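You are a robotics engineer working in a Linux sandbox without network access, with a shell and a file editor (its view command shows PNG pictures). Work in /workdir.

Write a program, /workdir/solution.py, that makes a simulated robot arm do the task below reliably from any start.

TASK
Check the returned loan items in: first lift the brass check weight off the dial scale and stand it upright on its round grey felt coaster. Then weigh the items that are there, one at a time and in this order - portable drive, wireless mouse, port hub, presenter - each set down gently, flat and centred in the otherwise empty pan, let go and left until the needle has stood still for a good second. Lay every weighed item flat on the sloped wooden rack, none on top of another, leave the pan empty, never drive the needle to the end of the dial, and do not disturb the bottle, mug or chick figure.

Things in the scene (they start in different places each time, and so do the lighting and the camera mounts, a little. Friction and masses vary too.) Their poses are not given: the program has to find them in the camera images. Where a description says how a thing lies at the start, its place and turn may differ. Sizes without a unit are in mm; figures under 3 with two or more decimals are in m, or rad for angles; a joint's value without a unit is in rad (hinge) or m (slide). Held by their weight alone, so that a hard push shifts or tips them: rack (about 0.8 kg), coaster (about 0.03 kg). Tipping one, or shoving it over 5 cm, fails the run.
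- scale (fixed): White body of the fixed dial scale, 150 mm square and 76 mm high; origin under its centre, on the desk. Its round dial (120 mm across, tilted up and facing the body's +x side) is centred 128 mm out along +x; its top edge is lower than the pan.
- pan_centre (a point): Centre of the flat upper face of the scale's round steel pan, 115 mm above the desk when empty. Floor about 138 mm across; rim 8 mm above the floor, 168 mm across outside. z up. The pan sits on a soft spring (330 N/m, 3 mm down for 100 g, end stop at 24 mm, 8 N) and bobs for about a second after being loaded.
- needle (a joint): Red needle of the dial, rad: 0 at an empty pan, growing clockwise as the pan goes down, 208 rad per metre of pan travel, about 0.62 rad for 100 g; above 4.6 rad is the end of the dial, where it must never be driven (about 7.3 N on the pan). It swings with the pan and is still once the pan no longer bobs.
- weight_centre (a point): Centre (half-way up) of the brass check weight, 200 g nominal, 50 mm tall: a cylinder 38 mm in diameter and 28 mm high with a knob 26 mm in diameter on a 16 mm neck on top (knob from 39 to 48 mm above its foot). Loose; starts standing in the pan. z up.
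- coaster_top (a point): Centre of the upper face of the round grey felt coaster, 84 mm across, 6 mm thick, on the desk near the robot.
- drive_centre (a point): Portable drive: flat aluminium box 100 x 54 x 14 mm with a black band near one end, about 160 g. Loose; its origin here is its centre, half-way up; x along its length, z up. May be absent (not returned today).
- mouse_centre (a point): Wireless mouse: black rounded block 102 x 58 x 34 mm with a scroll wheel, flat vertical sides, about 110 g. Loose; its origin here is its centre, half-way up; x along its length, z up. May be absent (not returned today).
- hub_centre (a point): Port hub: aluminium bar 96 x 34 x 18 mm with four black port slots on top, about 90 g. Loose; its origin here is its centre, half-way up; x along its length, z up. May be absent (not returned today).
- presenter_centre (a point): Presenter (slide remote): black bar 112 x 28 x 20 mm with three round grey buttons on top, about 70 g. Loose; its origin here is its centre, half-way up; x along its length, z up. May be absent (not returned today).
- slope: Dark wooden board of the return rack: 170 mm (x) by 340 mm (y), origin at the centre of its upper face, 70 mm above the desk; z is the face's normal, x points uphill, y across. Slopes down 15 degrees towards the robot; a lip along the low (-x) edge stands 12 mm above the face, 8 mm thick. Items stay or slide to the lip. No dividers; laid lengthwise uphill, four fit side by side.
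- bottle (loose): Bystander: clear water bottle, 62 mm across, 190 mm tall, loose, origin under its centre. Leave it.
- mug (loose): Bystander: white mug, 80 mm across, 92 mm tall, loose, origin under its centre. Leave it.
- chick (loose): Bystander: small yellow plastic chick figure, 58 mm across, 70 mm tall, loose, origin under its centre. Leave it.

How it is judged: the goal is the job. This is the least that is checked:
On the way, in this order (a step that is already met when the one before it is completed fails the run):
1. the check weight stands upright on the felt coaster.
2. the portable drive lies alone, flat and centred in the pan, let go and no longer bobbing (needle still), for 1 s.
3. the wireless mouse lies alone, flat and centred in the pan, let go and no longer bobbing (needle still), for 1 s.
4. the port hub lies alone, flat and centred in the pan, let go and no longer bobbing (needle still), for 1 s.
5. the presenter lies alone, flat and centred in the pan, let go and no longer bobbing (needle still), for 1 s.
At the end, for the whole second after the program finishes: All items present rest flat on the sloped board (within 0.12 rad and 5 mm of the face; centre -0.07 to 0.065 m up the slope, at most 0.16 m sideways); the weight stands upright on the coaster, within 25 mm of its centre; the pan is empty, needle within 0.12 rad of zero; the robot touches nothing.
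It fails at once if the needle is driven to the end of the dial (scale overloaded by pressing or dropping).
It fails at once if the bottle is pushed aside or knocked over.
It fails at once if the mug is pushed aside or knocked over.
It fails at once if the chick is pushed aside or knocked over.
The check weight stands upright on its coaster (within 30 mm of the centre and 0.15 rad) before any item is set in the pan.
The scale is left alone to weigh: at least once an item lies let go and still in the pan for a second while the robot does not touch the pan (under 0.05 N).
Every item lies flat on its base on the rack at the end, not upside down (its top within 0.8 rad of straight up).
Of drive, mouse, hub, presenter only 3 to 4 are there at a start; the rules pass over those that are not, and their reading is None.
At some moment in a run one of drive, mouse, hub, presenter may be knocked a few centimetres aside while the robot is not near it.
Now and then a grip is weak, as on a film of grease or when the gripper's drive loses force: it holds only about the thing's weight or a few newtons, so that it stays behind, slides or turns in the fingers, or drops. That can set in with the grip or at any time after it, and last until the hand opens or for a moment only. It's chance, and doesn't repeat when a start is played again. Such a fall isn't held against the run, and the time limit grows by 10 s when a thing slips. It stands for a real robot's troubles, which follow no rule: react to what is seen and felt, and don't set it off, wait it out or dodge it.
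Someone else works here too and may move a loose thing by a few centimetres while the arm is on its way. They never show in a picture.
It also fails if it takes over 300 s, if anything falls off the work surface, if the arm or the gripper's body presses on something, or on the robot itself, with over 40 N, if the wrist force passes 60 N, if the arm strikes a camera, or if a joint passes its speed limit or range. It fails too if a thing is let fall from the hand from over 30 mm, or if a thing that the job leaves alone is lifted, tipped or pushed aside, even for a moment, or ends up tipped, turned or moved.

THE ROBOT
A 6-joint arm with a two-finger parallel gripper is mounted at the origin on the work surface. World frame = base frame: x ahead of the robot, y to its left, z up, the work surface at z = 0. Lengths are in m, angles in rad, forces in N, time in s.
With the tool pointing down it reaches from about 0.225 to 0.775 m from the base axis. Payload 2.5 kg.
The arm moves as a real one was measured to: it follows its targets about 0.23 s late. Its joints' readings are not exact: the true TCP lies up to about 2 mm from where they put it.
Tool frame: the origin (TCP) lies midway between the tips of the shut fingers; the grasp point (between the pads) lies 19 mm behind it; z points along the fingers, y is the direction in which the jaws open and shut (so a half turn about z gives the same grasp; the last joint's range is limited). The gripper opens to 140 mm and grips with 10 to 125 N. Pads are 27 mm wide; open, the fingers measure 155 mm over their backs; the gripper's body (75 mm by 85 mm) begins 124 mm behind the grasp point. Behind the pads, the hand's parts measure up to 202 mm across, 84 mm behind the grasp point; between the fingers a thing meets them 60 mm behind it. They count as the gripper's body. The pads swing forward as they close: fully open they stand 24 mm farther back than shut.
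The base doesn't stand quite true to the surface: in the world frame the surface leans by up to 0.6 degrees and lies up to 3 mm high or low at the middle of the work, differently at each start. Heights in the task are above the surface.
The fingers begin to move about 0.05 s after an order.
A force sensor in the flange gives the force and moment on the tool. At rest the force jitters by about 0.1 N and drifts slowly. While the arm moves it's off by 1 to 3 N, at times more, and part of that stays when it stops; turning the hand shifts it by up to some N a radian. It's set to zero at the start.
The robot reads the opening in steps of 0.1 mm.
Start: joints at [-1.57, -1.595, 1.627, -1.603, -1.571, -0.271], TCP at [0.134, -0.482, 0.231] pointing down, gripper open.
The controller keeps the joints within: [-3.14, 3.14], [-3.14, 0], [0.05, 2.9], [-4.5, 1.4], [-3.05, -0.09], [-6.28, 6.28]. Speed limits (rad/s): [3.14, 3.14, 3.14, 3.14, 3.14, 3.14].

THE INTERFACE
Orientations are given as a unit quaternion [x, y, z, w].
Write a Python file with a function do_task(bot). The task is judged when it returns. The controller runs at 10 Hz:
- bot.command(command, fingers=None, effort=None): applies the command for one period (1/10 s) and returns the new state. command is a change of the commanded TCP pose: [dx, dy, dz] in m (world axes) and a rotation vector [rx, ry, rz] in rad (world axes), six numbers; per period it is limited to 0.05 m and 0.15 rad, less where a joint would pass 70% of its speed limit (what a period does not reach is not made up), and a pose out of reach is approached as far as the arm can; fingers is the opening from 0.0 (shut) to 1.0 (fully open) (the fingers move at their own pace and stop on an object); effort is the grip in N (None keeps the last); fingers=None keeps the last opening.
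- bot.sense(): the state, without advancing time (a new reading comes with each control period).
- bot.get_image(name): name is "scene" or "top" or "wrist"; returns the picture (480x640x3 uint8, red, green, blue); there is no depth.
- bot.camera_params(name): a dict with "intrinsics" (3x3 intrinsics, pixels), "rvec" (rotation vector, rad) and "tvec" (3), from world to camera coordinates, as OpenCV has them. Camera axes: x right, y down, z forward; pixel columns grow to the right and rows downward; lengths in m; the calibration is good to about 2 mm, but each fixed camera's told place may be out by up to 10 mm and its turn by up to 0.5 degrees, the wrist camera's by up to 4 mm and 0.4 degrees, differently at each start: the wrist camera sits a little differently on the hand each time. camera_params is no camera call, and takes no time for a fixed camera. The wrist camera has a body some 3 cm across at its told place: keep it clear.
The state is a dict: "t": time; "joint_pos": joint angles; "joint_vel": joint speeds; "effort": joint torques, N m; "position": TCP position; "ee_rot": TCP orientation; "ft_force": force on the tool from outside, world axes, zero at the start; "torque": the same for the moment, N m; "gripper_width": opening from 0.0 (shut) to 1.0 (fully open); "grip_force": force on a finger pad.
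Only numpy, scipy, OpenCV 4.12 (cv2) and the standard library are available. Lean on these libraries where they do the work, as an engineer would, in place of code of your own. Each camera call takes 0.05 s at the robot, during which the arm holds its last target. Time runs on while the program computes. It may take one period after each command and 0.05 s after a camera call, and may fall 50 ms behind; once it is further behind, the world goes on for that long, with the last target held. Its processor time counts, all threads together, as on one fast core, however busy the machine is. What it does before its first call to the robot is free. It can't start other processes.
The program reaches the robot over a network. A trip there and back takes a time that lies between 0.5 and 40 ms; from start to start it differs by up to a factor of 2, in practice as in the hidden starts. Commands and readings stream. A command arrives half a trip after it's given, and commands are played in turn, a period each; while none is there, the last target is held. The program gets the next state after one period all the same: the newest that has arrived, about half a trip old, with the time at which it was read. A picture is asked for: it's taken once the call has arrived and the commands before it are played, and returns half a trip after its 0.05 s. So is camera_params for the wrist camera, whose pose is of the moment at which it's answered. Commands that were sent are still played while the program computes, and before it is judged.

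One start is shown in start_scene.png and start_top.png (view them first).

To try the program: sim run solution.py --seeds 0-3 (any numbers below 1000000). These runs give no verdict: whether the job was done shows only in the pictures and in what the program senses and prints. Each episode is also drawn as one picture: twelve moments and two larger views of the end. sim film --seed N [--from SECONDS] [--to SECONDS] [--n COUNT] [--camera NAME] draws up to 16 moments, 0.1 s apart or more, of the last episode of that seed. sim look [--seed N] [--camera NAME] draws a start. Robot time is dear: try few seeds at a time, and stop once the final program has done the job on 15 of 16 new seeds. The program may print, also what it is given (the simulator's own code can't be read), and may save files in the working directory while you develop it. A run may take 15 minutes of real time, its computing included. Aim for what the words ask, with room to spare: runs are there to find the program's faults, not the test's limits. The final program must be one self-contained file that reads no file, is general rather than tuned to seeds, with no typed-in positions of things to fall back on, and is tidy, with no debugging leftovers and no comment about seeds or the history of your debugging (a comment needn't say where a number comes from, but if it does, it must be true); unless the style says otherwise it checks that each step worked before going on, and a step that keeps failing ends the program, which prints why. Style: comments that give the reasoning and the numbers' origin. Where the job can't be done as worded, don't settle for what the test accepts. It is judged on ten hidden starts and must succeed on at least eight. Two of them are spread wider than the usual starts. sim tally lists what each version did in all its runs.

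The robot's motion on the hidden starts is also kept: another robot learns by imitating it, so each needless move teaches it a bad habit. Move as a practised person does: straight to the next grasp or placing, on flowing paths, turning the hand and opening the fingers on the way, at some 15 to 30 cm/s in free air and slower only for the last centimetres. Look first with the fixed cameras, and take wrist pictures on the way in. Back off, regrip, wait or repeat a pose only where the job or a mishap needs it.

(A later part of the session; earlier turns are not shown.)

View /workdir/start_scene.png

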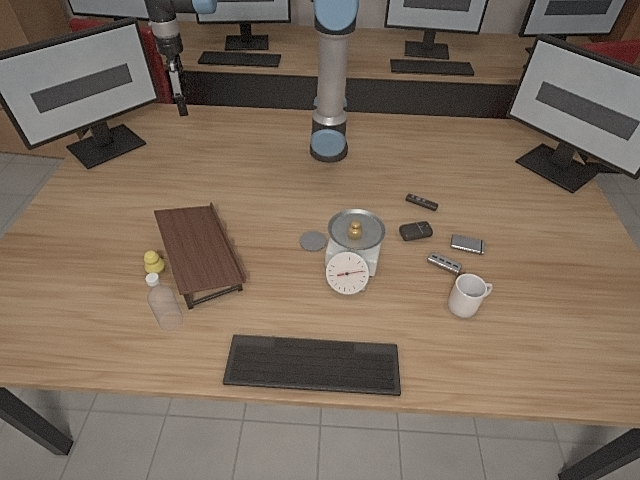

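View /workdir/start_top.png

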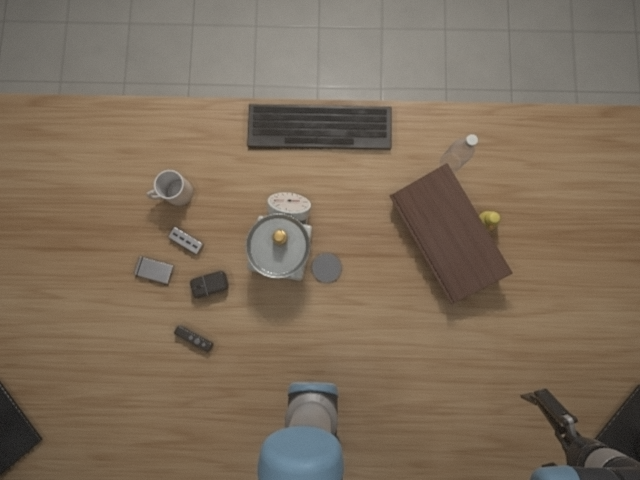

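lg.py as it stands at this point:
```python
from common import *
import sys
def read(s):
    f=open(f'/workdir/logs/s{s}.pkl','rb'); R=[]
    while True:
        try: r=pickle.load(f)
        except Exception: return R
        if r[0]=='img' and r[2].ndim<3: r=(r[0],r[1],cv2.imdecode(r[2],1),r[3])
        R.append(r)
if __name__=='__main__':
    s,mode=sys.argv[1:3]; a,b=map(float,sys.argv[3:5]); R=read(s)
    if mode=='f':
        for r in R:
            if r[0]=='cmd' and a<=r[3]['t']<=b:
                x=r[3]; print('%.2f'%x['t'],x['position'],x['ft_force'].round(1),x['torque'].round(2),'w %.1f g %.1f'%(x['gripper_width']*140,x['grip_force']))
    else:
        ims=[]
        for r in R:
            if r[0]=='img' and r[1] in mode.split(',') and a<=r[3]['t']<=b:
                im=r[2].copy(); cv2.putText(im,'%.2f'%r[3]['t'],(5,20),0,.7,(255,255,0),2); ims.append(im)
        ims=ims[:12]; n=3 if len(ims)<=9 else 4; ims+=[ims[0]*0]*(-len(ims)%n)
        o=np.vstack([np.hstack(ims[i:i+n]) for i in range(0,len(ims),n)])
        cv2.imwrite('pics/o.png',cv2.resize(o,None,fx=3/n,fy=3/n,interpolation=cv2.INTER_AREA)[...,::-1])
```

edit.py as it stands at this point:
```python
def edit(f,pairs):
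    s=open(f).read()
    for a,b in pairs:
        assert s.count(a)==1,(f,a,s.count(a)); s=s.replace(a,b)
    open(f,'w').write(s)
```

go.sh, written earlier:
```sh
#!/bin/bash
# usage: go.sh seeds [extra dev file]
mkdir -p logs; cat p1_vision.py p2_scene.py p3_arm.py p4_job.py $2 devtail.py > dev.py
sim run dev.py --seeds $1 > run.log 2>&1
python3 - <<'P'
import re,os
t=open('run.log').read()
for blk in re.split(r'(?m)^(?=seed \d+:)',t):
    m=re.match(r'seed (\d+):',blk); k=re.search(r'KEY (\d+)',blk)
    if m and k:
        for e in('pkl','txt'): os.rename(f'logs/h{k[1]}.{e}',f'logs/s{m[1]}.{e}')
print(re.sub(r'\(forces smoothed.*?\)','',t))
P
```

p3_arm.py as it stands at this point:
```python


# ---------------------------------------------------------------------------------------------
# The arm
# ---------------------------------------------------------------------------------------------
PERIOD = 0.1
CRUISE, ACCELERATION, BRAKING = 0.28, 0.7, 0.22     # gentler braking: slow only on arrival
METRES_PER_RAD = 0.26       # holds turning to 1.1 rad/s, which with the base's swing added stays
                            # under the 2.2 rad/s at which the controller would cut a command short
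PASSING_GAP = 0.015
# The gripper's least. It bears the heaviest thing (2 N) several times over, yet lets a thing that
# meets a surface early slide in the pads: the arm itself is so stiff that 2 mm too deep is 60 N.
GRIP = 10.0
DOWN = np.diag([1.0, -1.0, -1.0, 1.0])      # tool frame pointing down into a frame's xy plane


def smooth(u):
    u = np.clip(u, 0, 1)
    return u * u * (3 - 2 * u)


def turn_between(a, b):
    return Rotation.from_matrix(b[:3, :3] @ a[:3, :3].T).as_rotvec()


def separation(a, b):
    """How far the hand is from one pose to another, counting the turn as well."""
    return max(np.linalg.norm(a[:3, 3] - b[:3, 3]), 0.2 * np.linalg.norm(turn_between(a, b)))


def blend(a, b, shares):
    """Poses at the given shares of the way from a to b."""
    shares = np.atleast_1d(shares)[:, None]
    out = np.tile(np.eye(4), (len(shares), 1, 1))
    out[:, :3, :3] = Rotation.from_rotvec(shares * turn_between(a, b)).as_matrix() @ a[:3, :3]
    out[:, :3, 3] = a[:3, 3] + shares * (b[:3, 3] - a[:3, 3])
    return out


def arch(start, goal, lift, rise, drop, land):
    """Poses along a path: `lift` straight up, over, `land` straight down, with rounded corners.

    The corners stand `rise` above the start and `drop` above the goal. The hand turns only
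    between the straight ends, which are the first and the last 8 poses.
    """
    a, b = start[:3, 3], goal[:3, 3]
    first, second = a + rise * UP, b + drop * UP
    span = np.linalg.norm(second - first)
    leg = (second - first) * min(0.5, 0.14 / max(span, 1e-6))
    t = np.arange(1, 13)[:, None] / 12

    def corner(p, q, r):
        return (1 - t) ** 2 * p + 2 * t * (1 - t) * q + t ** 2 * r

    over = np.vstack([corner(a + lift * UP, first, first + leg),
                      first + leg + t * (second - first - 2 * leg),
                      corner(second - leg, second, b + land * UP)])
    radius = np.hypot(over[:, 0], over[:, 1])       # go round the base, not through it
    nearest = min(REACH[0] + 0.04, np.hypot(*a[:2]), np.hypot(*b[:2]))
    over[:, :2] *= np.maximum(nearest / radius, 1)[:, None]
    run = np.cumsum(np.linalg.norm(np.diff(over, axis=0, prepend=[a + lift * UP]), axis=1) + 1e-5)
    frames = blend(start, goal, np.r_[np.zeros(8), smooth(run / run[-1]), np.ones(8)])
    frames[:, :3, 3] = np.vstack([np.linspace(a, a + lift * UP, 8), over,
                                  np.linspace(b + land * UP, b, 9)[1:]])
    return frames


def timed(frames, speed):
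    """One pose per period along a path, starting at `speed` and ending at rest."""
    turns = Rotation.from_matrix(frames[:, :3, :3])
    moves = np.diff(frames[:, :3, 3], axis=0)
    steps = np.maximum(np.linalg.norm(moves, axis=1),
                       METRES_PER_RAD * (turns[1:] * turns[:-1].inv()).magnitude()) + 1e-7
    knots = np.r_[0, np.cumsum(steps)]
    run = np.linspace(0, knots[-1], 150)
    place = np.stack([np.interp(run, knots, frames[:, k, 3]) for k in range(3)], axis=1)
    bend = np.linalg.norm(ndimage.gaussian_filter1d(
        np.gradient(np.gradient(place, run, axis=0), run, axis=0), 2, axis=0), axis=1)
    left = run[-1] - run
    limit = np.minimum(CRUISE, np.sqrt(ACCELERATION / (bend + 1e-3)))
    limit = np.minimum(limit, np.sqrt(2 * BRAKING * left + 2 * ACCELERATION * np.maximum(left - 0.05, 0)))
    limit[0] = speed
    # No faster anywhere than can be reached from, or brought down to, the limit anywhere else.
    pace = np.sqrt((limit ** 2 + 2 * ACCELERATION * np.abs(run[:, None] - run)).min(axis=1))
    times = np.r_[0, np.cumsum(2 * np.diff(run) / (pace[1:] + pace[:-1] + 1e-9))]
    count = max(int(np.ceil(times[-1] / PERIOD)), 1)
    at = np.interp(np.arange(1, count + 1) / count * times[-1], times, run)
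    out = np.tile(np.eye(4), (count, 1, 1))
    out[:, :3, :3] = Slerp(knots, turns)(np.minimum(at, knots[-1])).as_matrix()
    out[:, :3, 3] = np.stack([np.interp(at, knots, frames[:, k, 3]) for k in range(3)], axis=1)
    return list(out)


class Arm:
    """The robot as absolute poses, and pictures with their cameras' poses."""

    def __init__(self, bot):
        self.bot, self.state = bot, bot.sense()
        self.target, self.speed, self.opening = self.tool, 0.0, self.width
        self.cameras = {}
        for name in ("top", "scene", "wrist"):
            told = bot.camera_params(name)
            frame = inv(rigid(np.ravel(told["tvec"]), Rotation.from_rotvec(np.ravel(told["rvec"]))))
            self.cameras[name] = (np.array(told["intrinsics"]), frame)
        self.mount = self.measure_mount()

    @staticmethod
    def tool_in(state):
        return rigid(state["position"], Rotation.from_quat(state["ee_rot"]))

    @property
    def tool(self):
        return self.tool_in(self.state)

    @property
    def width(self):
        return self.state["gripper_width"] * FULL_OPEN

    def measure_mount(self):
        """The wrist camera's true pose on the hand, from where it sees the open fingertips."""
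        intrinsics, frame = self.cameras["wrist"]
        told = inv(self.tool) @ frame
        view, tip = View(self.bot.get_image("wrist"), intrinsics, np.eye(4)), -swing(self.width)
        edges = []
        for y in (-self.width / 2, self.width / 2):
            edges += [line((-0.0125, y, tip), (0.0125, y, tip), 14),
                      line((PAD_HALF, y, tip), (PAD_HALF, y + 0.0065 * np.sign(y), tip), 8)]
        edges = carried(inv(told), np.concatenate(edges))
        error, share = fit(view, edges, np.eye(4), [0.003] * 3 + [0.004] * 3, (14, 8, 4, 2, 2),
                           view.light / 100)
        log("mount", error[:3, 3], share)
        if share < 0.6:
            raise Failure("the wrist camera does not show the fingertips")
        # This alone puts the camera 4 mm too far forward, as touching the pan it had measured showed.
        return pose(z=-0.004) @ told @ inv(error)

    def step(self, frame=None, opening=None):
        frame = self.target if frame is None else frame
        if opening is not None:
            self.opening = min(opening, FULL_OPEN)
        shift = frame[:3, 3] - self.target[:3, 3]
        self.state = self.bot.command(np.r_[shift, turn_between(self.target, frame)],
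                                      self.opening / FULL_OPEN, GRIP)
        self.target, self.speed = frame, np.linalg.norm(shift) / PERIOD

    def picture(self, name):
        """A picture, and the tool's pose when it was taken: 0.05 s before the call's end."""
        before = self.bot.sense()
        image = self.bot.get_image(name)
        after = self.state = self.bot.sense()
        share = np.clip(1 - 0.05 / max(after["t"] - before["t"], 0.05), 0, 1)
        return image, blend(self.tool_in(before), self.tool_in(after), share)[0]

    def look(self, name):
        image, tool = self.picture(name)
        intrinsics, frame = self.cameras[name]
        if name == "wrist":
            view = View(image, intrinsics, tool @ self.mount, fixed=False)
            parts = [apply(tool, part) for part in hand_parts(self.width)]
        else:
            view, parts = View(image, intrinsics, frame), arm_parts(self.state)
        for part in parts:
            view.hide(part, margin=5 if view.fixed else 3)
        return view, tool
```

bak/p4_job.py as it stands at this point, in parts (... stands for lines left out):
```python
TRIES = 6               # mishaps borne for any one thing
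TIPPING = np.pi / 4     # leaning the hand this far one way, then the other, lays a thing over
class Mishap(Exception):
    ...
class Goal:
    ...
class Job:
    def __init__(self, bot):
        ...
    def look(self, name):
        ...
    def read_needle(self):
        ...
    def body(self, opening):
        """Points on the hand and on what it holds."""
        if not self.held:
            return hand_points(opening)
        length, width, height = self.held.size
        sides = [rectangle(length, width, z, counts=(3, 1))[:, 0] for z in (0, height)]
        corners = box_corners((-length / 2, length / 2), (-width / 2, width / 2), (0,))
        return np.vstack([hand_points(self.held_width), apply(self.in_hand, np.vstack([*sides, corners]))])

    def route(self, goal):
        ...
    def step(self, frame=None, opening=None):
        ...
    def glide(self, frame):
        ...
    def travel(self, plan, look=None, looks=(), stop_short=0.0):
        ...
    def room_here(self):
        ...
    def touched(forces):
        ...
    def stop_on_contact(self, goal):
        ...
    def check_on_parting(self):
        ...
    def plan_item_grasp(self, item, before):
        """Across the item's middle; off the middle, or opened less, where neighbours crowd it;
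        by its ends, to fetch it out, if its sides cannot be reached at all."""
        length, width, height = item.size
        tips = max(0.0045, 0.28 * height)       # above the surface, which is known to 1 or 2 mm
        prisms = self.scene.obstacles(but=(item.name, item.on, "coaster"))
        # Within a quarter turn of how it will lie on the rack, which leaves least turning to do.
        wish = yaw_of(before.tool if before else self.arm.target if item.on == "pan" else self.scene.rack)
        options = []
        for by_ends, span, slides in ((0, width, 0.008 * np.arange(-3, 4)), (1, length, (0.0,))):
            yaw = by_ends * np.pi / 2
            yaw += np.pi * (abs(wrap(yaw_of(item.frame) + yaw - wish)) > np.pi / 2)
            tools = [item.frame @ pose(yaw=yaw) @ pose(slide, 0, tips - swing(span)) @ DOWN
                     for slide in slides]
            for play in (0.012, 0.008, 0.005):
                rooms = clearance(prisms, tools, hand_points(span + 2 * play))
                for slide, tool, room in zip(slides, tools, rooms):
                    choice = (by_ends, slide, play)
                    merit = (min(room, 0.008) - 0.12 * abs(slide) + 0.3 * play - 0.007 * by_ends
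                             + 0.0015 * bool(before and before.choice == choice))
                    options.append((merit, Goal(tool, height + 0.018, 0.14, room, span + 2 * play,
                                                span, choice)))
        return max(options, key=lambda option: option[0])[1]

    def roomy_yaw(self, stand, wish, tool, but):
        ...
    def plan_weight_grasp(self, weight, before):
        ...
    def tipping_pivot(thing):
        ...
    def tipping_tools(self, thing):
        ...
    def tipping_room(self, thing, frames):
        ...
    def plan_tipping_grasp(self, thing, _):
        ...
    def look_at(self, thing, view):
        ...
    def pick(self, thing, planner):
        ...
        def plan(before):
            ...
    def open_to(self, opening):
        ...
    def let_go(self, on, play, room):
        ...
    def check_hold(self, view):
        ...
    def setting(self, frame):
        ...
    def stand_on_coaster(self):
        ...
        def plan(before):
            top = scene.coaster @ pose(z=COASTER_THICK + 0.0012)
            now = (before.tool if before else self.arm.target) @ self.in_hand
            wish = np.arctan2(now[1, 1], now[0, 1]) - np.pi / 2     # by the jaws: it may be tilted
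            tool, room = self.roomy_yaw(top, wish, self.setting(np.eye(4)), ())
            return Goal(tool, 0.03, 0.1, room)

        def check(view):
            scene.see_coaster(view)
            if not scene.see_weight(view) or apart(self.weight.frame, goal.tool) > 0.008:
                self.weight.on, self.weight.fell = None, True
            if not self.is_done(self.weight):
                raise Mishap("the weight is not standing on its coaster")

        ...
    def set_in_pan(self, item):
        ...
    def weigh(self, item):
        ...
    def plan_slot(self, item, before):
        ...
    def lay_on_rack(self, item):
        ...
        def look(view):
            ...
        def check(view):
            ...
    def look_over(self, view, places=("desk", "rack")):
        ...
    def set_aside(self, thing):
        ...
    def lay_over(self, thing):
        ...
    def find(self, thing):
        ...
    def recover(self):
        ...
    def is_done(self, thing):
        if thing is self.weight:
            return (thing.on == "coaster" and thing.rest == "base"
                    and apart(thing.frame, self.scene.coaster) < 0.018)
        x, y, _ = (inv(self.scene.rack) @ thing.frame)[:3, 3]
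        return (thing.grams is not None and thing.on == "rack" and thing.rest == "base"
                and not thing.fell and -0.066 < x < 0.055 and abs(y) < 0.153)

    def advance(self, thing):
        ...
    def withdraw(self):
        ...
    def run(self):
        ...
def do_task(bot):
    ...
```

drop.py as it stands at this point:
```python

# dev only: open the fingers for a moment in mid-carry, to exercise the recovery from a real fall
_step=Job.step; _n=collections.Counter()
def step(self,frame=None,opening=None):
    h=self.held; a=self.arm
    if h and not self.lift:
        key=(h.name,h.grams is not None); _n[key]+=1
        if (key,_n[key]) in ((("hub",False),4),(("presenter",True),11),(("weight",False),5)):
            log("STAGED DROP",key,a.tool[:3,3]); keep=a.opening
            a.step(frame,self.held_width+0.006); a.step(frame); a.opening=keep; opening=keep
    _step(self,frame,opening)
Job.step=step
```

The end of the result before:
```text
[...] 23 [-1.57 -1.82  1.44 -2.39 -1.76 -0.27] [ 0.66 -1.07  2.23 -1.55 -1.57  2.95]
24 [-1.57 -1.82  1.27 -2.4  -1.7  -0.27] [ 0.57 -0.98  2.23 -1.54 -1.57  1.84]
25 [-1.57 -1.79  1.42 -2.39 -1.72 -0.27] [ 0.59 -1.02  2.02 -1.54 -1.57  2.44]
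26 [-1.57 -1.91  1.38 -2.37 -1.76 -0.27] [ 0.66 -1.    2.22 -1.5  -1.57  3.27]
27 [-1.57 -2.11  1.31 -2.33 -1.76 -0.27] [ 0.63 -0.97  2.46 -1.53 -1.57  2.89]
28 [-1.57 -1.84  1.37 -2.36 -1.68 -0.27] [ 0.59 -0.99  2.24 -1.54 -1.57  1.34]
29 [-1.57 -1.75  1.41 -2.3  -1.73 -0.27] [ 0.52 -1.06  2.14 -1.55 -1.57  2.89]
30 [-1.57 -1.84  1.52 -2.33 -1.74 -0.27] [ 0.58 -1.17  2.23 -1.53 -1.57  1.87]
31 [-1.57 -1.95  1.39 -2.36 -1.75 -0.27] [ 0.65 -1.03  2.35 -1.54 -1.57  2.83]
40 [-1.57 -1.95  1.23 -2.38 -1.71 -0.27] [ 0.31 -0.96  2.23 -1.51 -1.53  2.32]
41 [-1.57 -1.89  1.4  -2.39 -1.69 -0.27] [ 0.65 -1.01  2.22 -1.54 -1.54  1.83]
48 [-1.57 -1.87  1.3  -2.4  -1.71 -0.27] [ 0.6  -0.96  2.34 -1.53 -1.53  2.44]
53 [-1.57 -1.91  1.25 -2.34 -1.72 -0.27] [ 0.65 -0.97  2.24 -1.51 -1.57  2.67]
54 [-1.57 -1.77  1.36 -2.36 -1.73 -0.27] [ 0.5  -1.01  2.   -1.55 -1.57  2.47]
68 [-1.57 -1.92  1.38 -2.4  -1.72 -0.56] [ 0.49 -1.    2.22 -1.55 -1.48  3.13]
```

```bash
cd /workdir && python3 lg.py 54 f 6.3 8.4;  python3 lg.py 54 wrist 4 11
```

View /workdir/pics/o.png

```text
6.38 [0.5236 0.0638 0.1304] [-0.2  0.4 -1.2] [0.16 0.05 0.02] w 36.5 g 12.5
6.48 [0.5239 0.0693 0.1129] [-1.3  1.3 -1.9] [0.09 0.01 0.04] w 36.5 g 12.5
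6.58 [0.524  0.0724 0.0935] [-1.3 -0.3 -2.1] [0.09 0.01 0.02] w 36.5 g 12.5
6.68 [0.5238 0.0739 0.0757] [-0.6 -0.1 -2.7] [0.06 0.02 0.01] w 36.5 g 12.5
6.85 [0.5232 0.0748 0.0536] [-0.2  0.5 -2.7] [0.06 0.01 0.03] w 36.5 g 12.5
6.95 [0.5228 0.0749 0.0518] [-0.3 -0.1 -3.3] [ 0.06 -0.    0.03] w 36.5 g 12.5
7.05 [0.5224 0.0743 0.0605] [-0.9 -0.4 -2.6] [0.04 0.   0.03] w 36.5 g 12.5
7.15 [0.5216 0.0726 0.0775] [-0.8  1.1 -4. ] [0.07 0.   0.03] w 36.5 g 12.5
7.25 [0.5202 0.0702 0.0998] [-2.   0.5 -2.9] [0.02 0.02 0.06] w 36.5 g 12.5
7.35 [0.5184 0.0674 0.124 ] [-0.1  0.1 -1.8] [-0.01 -0.    0.01] w 36.5 g 12.5
7.45 [0.5163 0.0646 0.1466] [-1.2  1.2 -1.9] [0.   0.02 0.05] w 36.5 g 12.5
7.55 [0.514  0.0621 0.1648] [-0.1  1.4 -1.1] [0.02 0.01 0.03] w 36.5 g 12.5
7.65 [0.5118 0.0597 0.1765] [-1.2  0.5 -1.3] [0.01 0.05 0.06] w 36.5 g 12.5
7.75 [0.51   0.0578 0.1799] [-1.5  0.3 -1. ] [0.   0.03 0.06] w 36.5 g 12.5
7.85 [0.5088 0.0565 0.1746] [-1.3  0.3 -0.3] [0.02 0.04 0.03] w 36.5 g 12.5
7.95 [0.5084 0.0557 0.1616] [-0.8  0.8 -0.2] [0.02 0.03 0.03] w 36.5 g 12.5
8.05 [0.5084 0.0553 0.142 ] [-1.2  1.6 -0.7] [0.05 0.05 0.05] w 36.5 g 12.5
8.15 [0.5085 0.0551 0.1188] [-0.6 -0.6 -1.6] [0.03 0.02 0.05] w 36.5 g 12.5
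8.25 [0.5083 0.055  0.0962] [-1.4 -0.1 -2.8] [0.05 0.02 0.05] w 36.5 g 12.5
8.35 [0.508  0.055  0.0768] [-0.8  0.8 -2. ] [0.06 0.02 0.04] w 36.5 g 12.5
```

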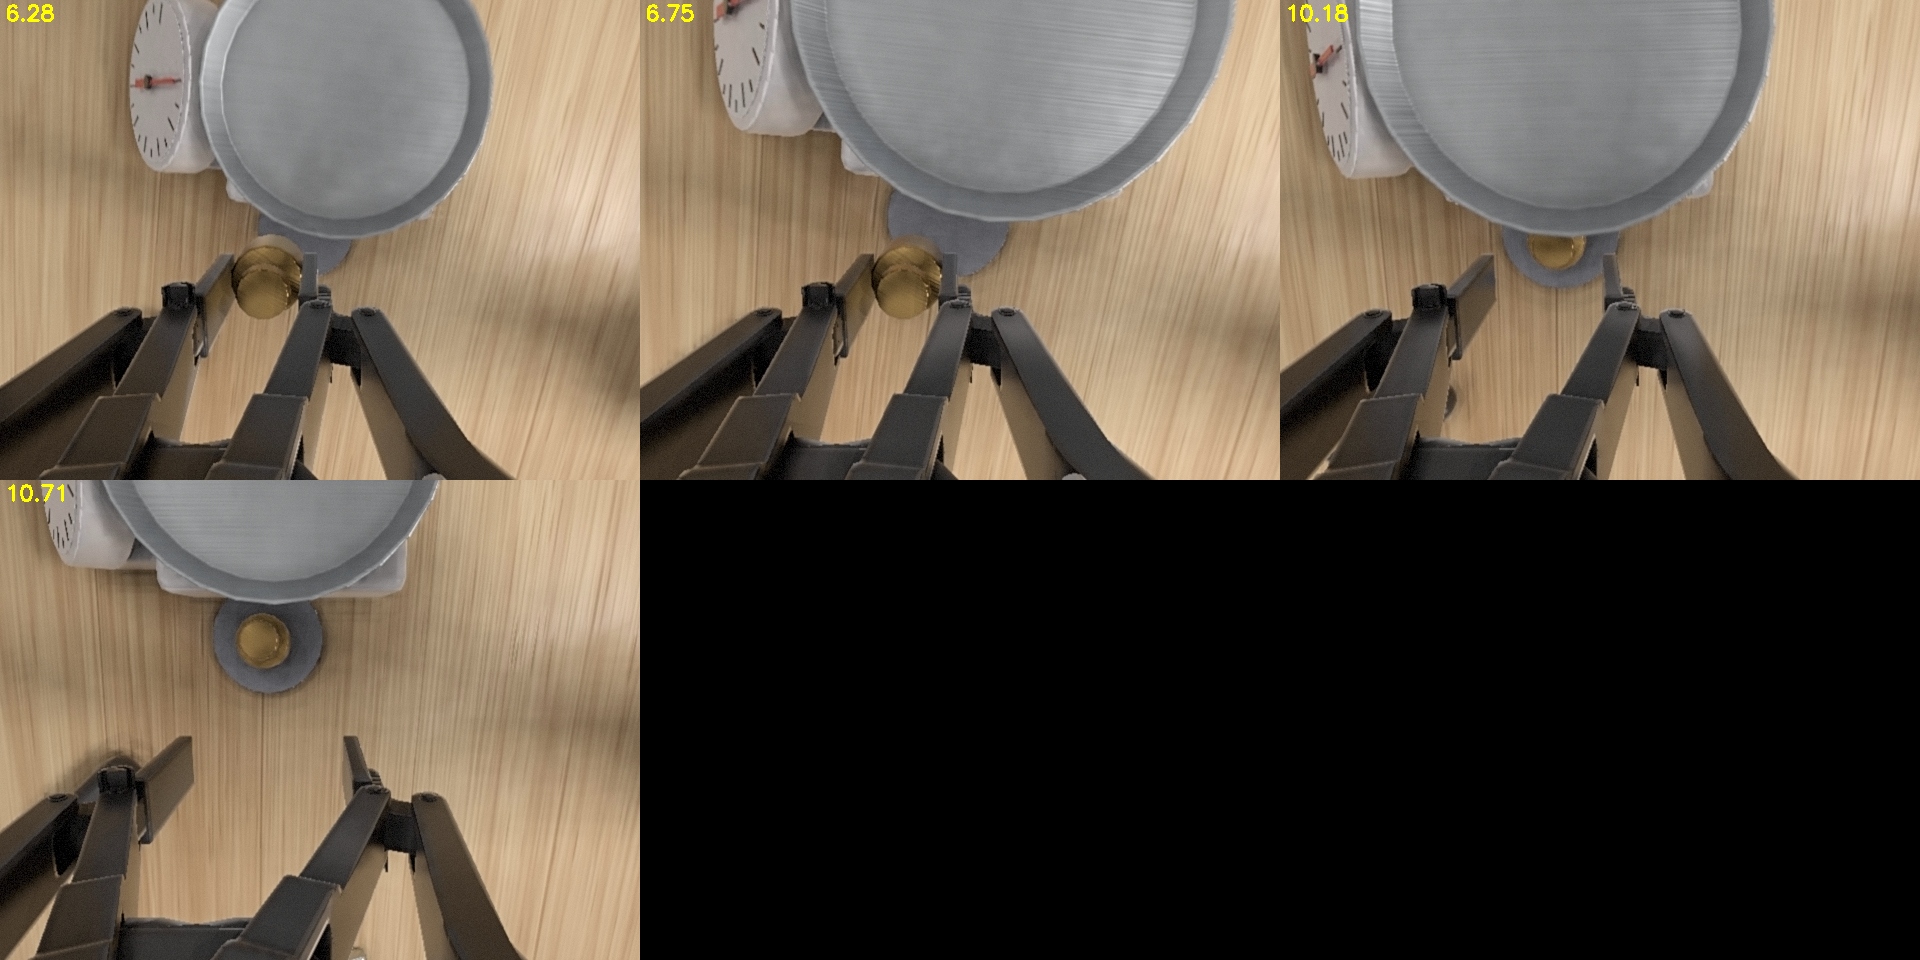

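```bash
cd /workdir && python3 - <<'E'
from edit import edit
edit('p3_arm.py',[
('''def arch(start, goal, lift, rise, drop, land):''','''def arch(start, goal, lift, rise, drop, land, unwind):'''),
('''    between the straight ends, which are the first and the last 8 poses.
''','''    between the straight ends, which are the first and the last 8 poses: the shorter way round,
    plus `unwind` about the vertical.
'''),
('''    frames = blend(start, goal, np.r_[np.zeros(8), smooth(run / run[-1]), np.ones(8)])
''','''    shares = np.r_[np.zeros(8), smooth(run / run[-1]), np.ones(8)]
    frames = blend(start, goal, shares)
    extra = Rotation.from_rotvec(unwind * shares[:, None] * UP)
    frames[:, :3, :3] = extra.as_matrix() @ frames[:, :3, :3]
'''),
('''    def step(self, frame=None, opening=None):''','''    def unwinding(self, goal):
        """The whole turn, if any, that keeps the last joint a radian inside its range of 6.28."""
        swung = np.arctan2(*goal[1::-1, 3]) - np.arctan2(*self.target[1::-1, 3])
        angle = self.state["joint_pos"][5] + swung - turn_between(self.target, goal)[2]
        return 2 * np.pi * np.sign(angle) * (abs(angle) > 5.28)

    def step(self, frame=None, opening=None):'''),
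])
edit('p4_job.py',[
('''lift, rise, drop, land)
            over''','''lift, rise, drop, land, self.arm.unwinding(goal.tool))
            over'''),
('''        length, width, height = self.held.size
        sides = [rectangle(length, width, z, counts=(3, 1))[:, 0] for z in (0, height)]
        corners = box_corners((-length / 2, length / 2), (-width / 2, width / 2), (0,))
        return np.vstack([hand_points(self.held_width), apply(self.in_hand, np.vstack([*sides, corners]))])
''','''        length, width, _ = self.held.size
        held = np.vstack([self.held.corners(), rectangle(length, width, counts=(3, 1))[:, 0]])
        if self.held is self.weight:
            held = self.held.corners()[::2]
        return np.vstack([hand_points(self.held_width), apply(self.in_hand, held)])
'''),
('''            top = scene.coaster @ pose(z=COASTER_THICK + 0.0012)
''','''            # The coaster can slide partly under the scale. The weight then stands up to 16 mm off
            # its centre (25 are allowed), so as to pass the pan's rim by 12 mm.
            gap = apart(scene.coaster, scene.pan)
            outward = np.clip(PAN_RIM_R + WEIGHT_R + 0.012 - gap, 0, 0.016)
            shift = outward * (scene.coaster - scene.pan)[:2, 3] / gap
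            top = pose(*shift, COASTER_THICK + 0.0015) @ scene.coaster
'''),
('''            return Goal(tool, 0.03, 0.1, room)''','''            return Goal(tool, 0.03, 0.1, min(room, gap + outward - PAN_RIM_R - WEIGHT_R))'''),
('''apart(self.weight.frame, goal.tool) > 0.008:''','''apart(self.weight.frame, goal.tool) > 0.012:'''),
('''apart(thing.frame, self.scene.coaster) < 0.018)''','''apart(thing.frame, self.scene.coaster) < 0.021)'''),
])
E
python3 - <<'E'
s=open('/workdir/p4_job.py').read()
s=s.replace('''        length, width, _ = self.held.size
        held = np.vstack([self.held.corners(), rectangle(length, width, counts=(3, 1))[:, 0]])
        if self.held is self.weight:
            held = self.held.corners()[::2]
''','''        held = self.held.corners()
        if self.held is not self.weight:
            held = np.vstack([held, rectangle(*self.held.size[:2], counts=(3, 1))[:, 0]])
''')
open('/workdir/p4_job.py','w').write(s)
E
python3 dry.py | grep -c FAIL; sed -i 's/("hub",False),4/("mouse",False),6/; s/("weight",False),5/("weight",False),4/' drop.py; ./go.sh 47,43 drop.py | cut -c1-220; ./go.sh 54 | cut -c1-200
```

```text
0
seed 47: ran (74.68 s, 1.19 s of it while the program computed)
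  peaks : {'wrist_N': 4.71, 'joint_speed': 0.45}; upsets: ['drive knocked at 59.5 s']
  printed:
    KEY 17580116
    the weight slipped in the fingers
    drive: 137 g
    the drive slipped in the fingers
    the mouse slipped in the fingers
    mouse: 136 g
    presenter: 82 g
    the grip on the presenter is weak
    the presenter slipped in the fingers
    All items are weighed and on the rack.
seed 43: ran (94.76 s, 0.98 s of it while the program computed)
  peaks : {'wrist_N': 3.3, 'joint_speed': 0.39}; upsets: ['hub knocked at 35.2 s']
  printed:
    KEY 17704750
    the weight slipped in the fingers
    drive: 151 g
    the mouse slipped in the fingers
    mouse: 108 g
    there is no room for the fingers round the hub
    the grip on the hub is weak
    hub: 98 g
    presenter: 63 g
    the presenter slipped in the fingers
    All items are weighed and on the rack.
seed 43 drawn, picture: /workdir/pics/film_96_43.png
seed 47 drawn, picture: /workdir/pics/film_96_47.png
2 run

seed 54: ran (54.06 s, 0.62 s of it while the program computed)
  peaks : {'wrist_N': 3.39, 'joint_speed': 0.37}; upsets: ['coaster was moved 30 mm at 3.8 s', 'drive knocked at 28.8 s']
  printed:
    KEY 17962560
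    drive: 150 g
    the grip on the drive is weak
    mouse: 130 g
    presenter: 60 g
    All items are weighed and on the rack.
seed 54 drawn, picture: /workdir/pics/film_97_54.png
1 run
```

```bash
cd /workdir && for s in 47 43; do grep -E "STAGED|PRINT|found|face|CONTACT|grip" logs/s$s.txt | cut -c1-130; echo; done; grep -B12 -A12 "no room" logs/s43.txt | cut -c1-140; python3 -c "
import cv2,numpy as np
cv2.imwrite('pics/o.png',np.vstack([cv2.imread('pics/film_%s.png'%s)[675:] for s in('96_47','96_43','97_54')]))"
```

View /workdir/pics/o.png

```text
  5.34 grip weight 0.0370 12.1995 [0.5506 0.1026 0.1154]
  6.20 STAGED DROP ('weight', False) [0.5481 0.0846 0.177 ]
  6.60 PRINT the weight slipped in the fingers
  7.42 found weight pan base [0.5429 0.0515 0.1075] 1.1430
  9.63 grip weight 0.0370 12.1644 [0.5433 0.0529 0.1156]
 16.44 grip drive 0.0534 10.7832 [0.6342 0.3371 0.0016]
 21.93 PRINT drive: 137 g
 22.33 grip drive 0.0532 14.0665 [0.5397 0.0894 0.111 ]
 22.83 PRINT the drive slipped in the fingers
 23.65 found drive pan base [0.5383 0.083  0.1095] 0.9906
 23.86 face drive 0.9960 0.9046 0.4646
 25.36 grip drive 0.0532 13.9658 [0.5391 0.0874 0.1117]
 33.06 grip mouse 0.0575 10.7392 [0.498  0.3996 0.0052]
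 34.06 STAGED DROP ('mouse', False) [0.5074 0.3375 0.1173]
 34.46 PRINT the mouse slipped in the fingers
 35.35 found mouse desk base [ 0.4932  0.3009 -0.0016] 0.7603
 36.41 face mouse 0.5392 0.9728 0.5451
 38.27 grip mouse 0.1020 10.7540 [ 0.4926  0.2987 -0.003 ]
 43.57 PRINT mouse: 136 g
 47.10 grip mouse 0.0578 12.7221 [0.5409 0.0864 0.1163]
 54.97 grip presenter 0.0274 10.6979 [0.5271 0.253  0.0037]
 60.33 PRINT presenter: 82 g
 60.73 grip presenter 0.0273 13.2313 [0.5397 0.0895 0.1168]
 61.03 PRINT the grip on the presenter is weak
 61.73 grip presenter 0.0273 13.1909 [0.5396 0.0895 0.118 ]
 63.33 STAGED DROP ('presenter', True) [ 0.4682 -0.1424  0.1629]
 63.80 PRINT the presenter slipped in the fingers
 66.30 found presenter desk base [ 0.3918 -0.1358 -0.0011] 1.0394
 67.47 face presenter 0.9975 0.9978 0.7011
 68.93 grip presenter 0.0275 10.5382 [ 0.3921 -0.1353  0.0043]
 73.38 PRINT All items are weighed and on the rack.

  4.89 grip weight 0.0371 12.4834 [ 0.553  -0.0438  0.1183]
  5.75 STAGED DROP ('weight', False) [ 0.5405 -0.0155  0.1711]
  6.15 PRINT the weight slipped in the fingers
  6.97 found weight pan base [0.525  0.0172 0.11  ] 1.1489
  9.21 grip weight 0.0369 12.8045 [0.5252 0.0171 0.1191]
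 15.65 grip drive 0.0535 10.5869 [0.347  0.3967 0.0027]
 21.67 PRINT drive: 151 g
 22.07 grip drive 0.0532 14.1941 [ 0.5431 -0.0306  0.115 ]
 29.55 grip mouse 0.0577 10.6695 [0.4768 0.2939 0.0074]
 30.55 STAGED DROP ('mouse', False) [0.4936 0.2176 0.1072]
 30.95 PRINT the mouse slipped in the fingers
 31.82 found mouse desk base [0.5118 0.1807 0.0011] 0.9434
 32.58 face mouse 0.8434 0.8878 0.5027
 34.24 grip mouse 0.0578 12.1662 [0.5114 0.1801 0.0079]
 39.72 PRINT mouse: 108 g
 40.12 grip mouse 0.0575 14.4160 [ 0.5431 -0.0306  0.1202]
 46.90 PRINT there is no room for the fingers round the hub
 48.97 grip hub 0.0335 11.0852 [0.5659 0.4063 0.0056]
 49.27 PRINT the grip on the hub is weak
 52.78 grip hub 0.0955 11.8919 [ 0.5725  0.4234 -0.0028]
 58.62 PRINT hub: 98 g
 61.95 grip hub 0.0334 13.3600 [ 0.5434 -0.0297  0.1189]
 69.92 grip presenter 0.0274 11.1241 [0.5864 0.3522 0.007 ]
 75.92 PRINT presenter: 63 g
 76.33 grip presenter 0.0273 13.2888 [ 0.5431 -0.0306  0.1206]
 77.98 STAGED DROP ('presenter', True) [ 0.504  -0.279   0.1575]
 78.45 PRINT the presenter slipped in the fingers
 84.87 found presenter desk base [ 0.2506 -0.3126  0.0021] 1.0272
 87.73 face presenter 1.0000 0.9750 0.7040
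 89.20 grip presenter 0.0275 10.9464 [ 0.2509 -0.3158  0.0075]
 93.46 PRINT All items are weighed and on the rack.

 41.84 rack  [-0.0012 -0.0003] 0.0058 0.6154 0.8349
 41.84 see drive rack  [-0.0004  0.0021] -0.0084 0.6888 0.6667
 41.84 aim 0.0817 [-0.0009  0.0011  0.    ] 0.0058 0.0130 0.0187
 43.10 see hub desk fixed [ 0.0001 -0.    ] 0.0001 0.9448 1.0000
 43.10 see presenter desk fixed [-0.0002 -0.0007] -0.0121 0.9150 1.0000
 43.10 route 0.0420 0.0820 0.1400 0.0360
 43.87 see mouse rack  [-0.0135  0.0017] -0.0035 0.7655 1.0000
 46.53 see presenter desk  [0.0041 0.0005] -0.0102 0.9349 1.0000
 46.53 aim 0.1131 [0. 0. 0.] 0.0000 0.0030 (0, np.float64(0.0), 0.005)
 46.90 see hub desk  [-0.0009 -0.0043] 0.0009 0.9417 0.8333
 46.90 height hub 0.0009 0.0004
 46.90 see presenter desk  [-0.0022 -0.0019] -0.0080 0.9890 1.0000
 46.90 PRINT there is no room for the fingers round the hub
 47.20 route 0.0000 0.0000 0.0410 0.0360
 47.37 see hub desk  [-0.0006  0.001 ] -0.0288 0.8833 1.0000
 47.37 height hub 0.0039 0.0005
 47.37 see presenter desk  [-0.0007 -0.0012] -0.0011 0.9950 1.0000
 47.37 aim 0.0329 [-0.0015 -0.      0.0007] -0.0288 0.0036 (0, np.float64(0.016), 0.005)
 48.97 grip hub 0.0335 11.0852 [0.5659 0.4063 0.0056]
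 48.97 route 0.0200 0.0600 0.0500 0.0250
 49.27 PRINT the grip on the hub is weak
 49.57 route 0.0000 0.0000 0.0410 0.0360
 51.02 see hub desk  [0.0003 0.0005] 0.0486 0.7140 0.6667
 51.02 height hub 0.0028 0.0012
 51.02 see presenter desk  [ 0.0016 -0.0018] -0.0291 0.9675 1.0000
```

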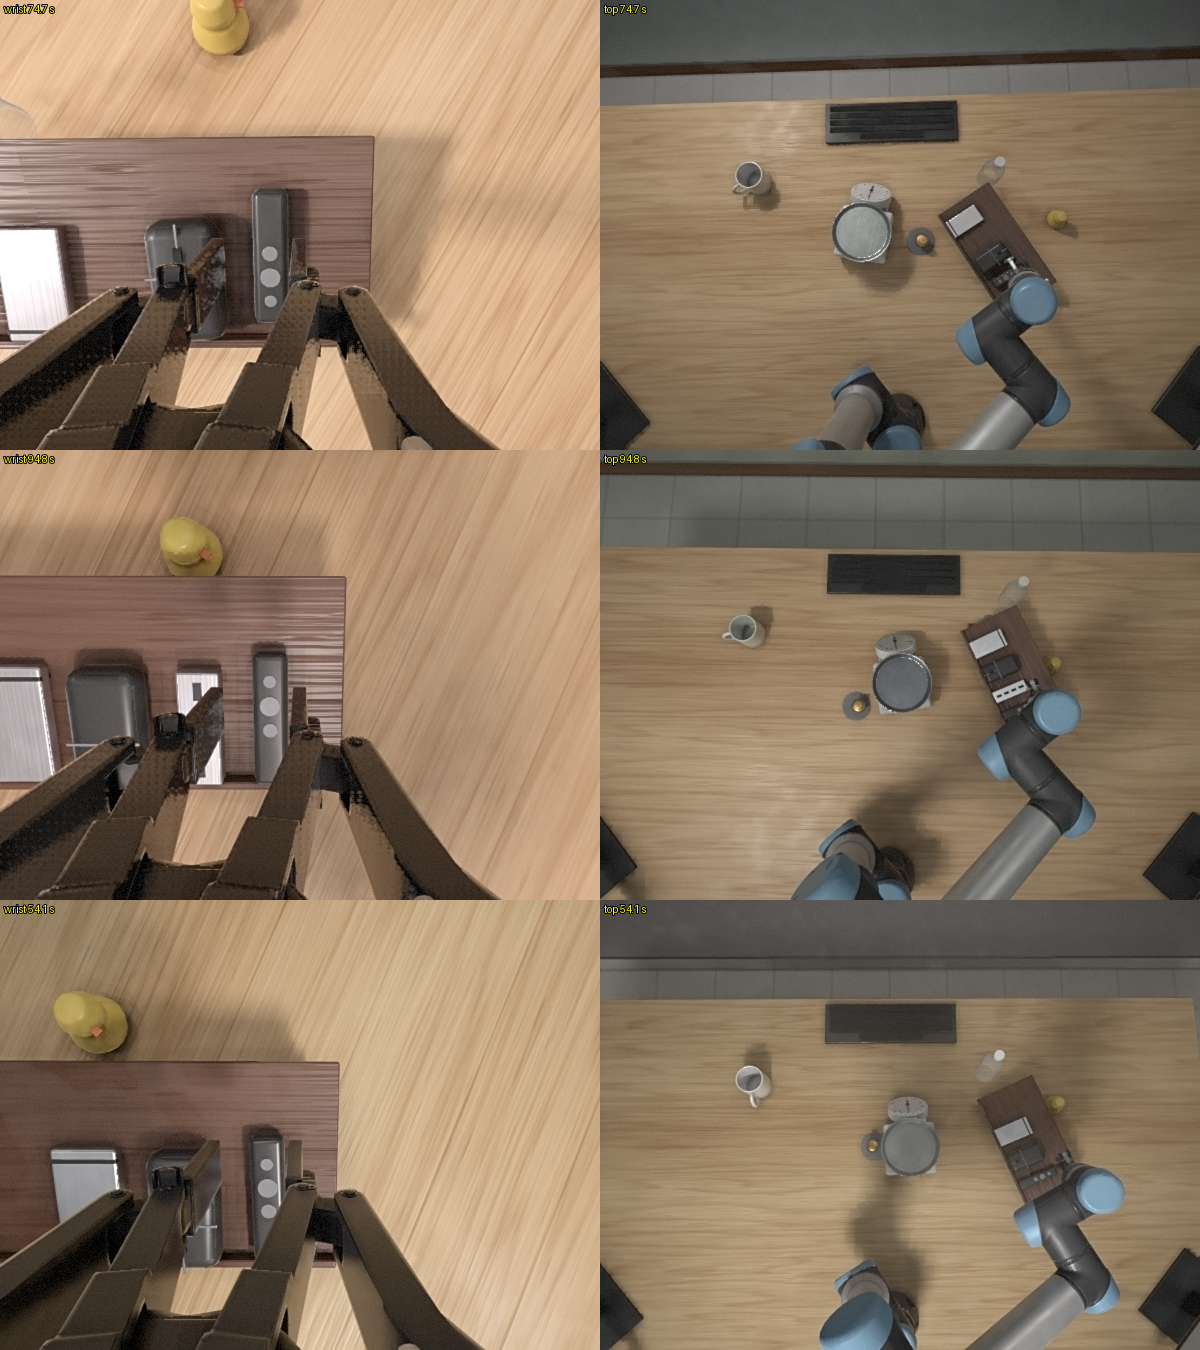

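```bash
cd /workdir && python3 - <<'E'
from edit import edit
edit('p4_job.py',[('''                    merit = (min(room, 0.008) - 0.12 * abs(slide) + 0.3 * play - 0.007 * by_ends
                             + 0.0015 * bool(before and before.choice == choice))
''','''                    # In metres of room: 8 mm is plenty, under 2 mm counts fourfold, and a
                    # choice once made is kept unless another is clearly better.
                    merit = (min(room, 0.008) + 3 * min(room - 0.002, 0)
                             - 0.12 * abs(slide) + 0.3 * play - 0.007 * by_ends
                             + 0.0015 * bool(before and before.choice == choice))
''')])
from lg import *
for s in (40,47,43,54,68,41,53):
    C=[r[3] for r in read(s) if r[0]=='cmd']; T=np.array([c['t'] for c in C]); g=np.array([c['grip_force'] for c in C]); lo=[]
    L=[l.split() for l in open(f'logs/s{s}.txt')]
    for k,w in enumerate(L):
        if w[1]=='grip':
            i=np.abs(T-float(w[0])).argmin(); ev=' '.join(L[k+2][1:]) if L[k+2][1]=='PRINT' else ''
            if ev: print(s,w[0],ev,g[i-1:i+6].round(1))
            else: lo.append(g[i:i+12].min().round(1))
    print('   normal minima',*lo)
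E
```

```text
40 43.92 PRINT the grip on the presenter is weak [10.6 10.8  7.5  2.5  0.   0.   0. ]
   normal minima 12.2 11.9 14.8 10.3 13.3 10.3 13.2
47 22.33 PRINT the drive slipped in the fingers [14.1 14.1 14.1 14.  13.8  0.   0. ]
47 60.73 PRINT the grip on the presenter is weak [13.2 13.2 13.2  4.2  0.   0.   0. ]
   normal minima 0.0 12.0 10.5 13.9 0.0 10.8 12.6 10.5 13.1 10.2
43 48.97 PRINT the grip on the hub is weak [10.9 11.1 10.4  2.3  0.   0.   0. ]
   normal minima 0.0 12.7 10.3 14.1 0.0 12.0 14.3 11.7 13.3 10.9 13.2 10.6
54 18.05 PRINT the grip on the drive is weak [14.2 14.2 14.1  5.8  0.   0.   0. ]
   normal minima 12.3 10.3 13.9 10.3 14.9 10.8 13.3
68 42.60 PRINT the hub slipped in the fingers [10.8 10.7 10.5 10.5 10.5  9.8  0. ]
   normal minima 12.3 11.4 13.8 10.3 14.4 10.3 13.4 10.4 13.2
   normal minima 12.3 10.4 14.2 10.3 14.8 10.6 13.3 10.4 13.2
   normal minima 12.7 10.5 14.2 10.5 15.0 10.3 13.4 10.3 13.2
```

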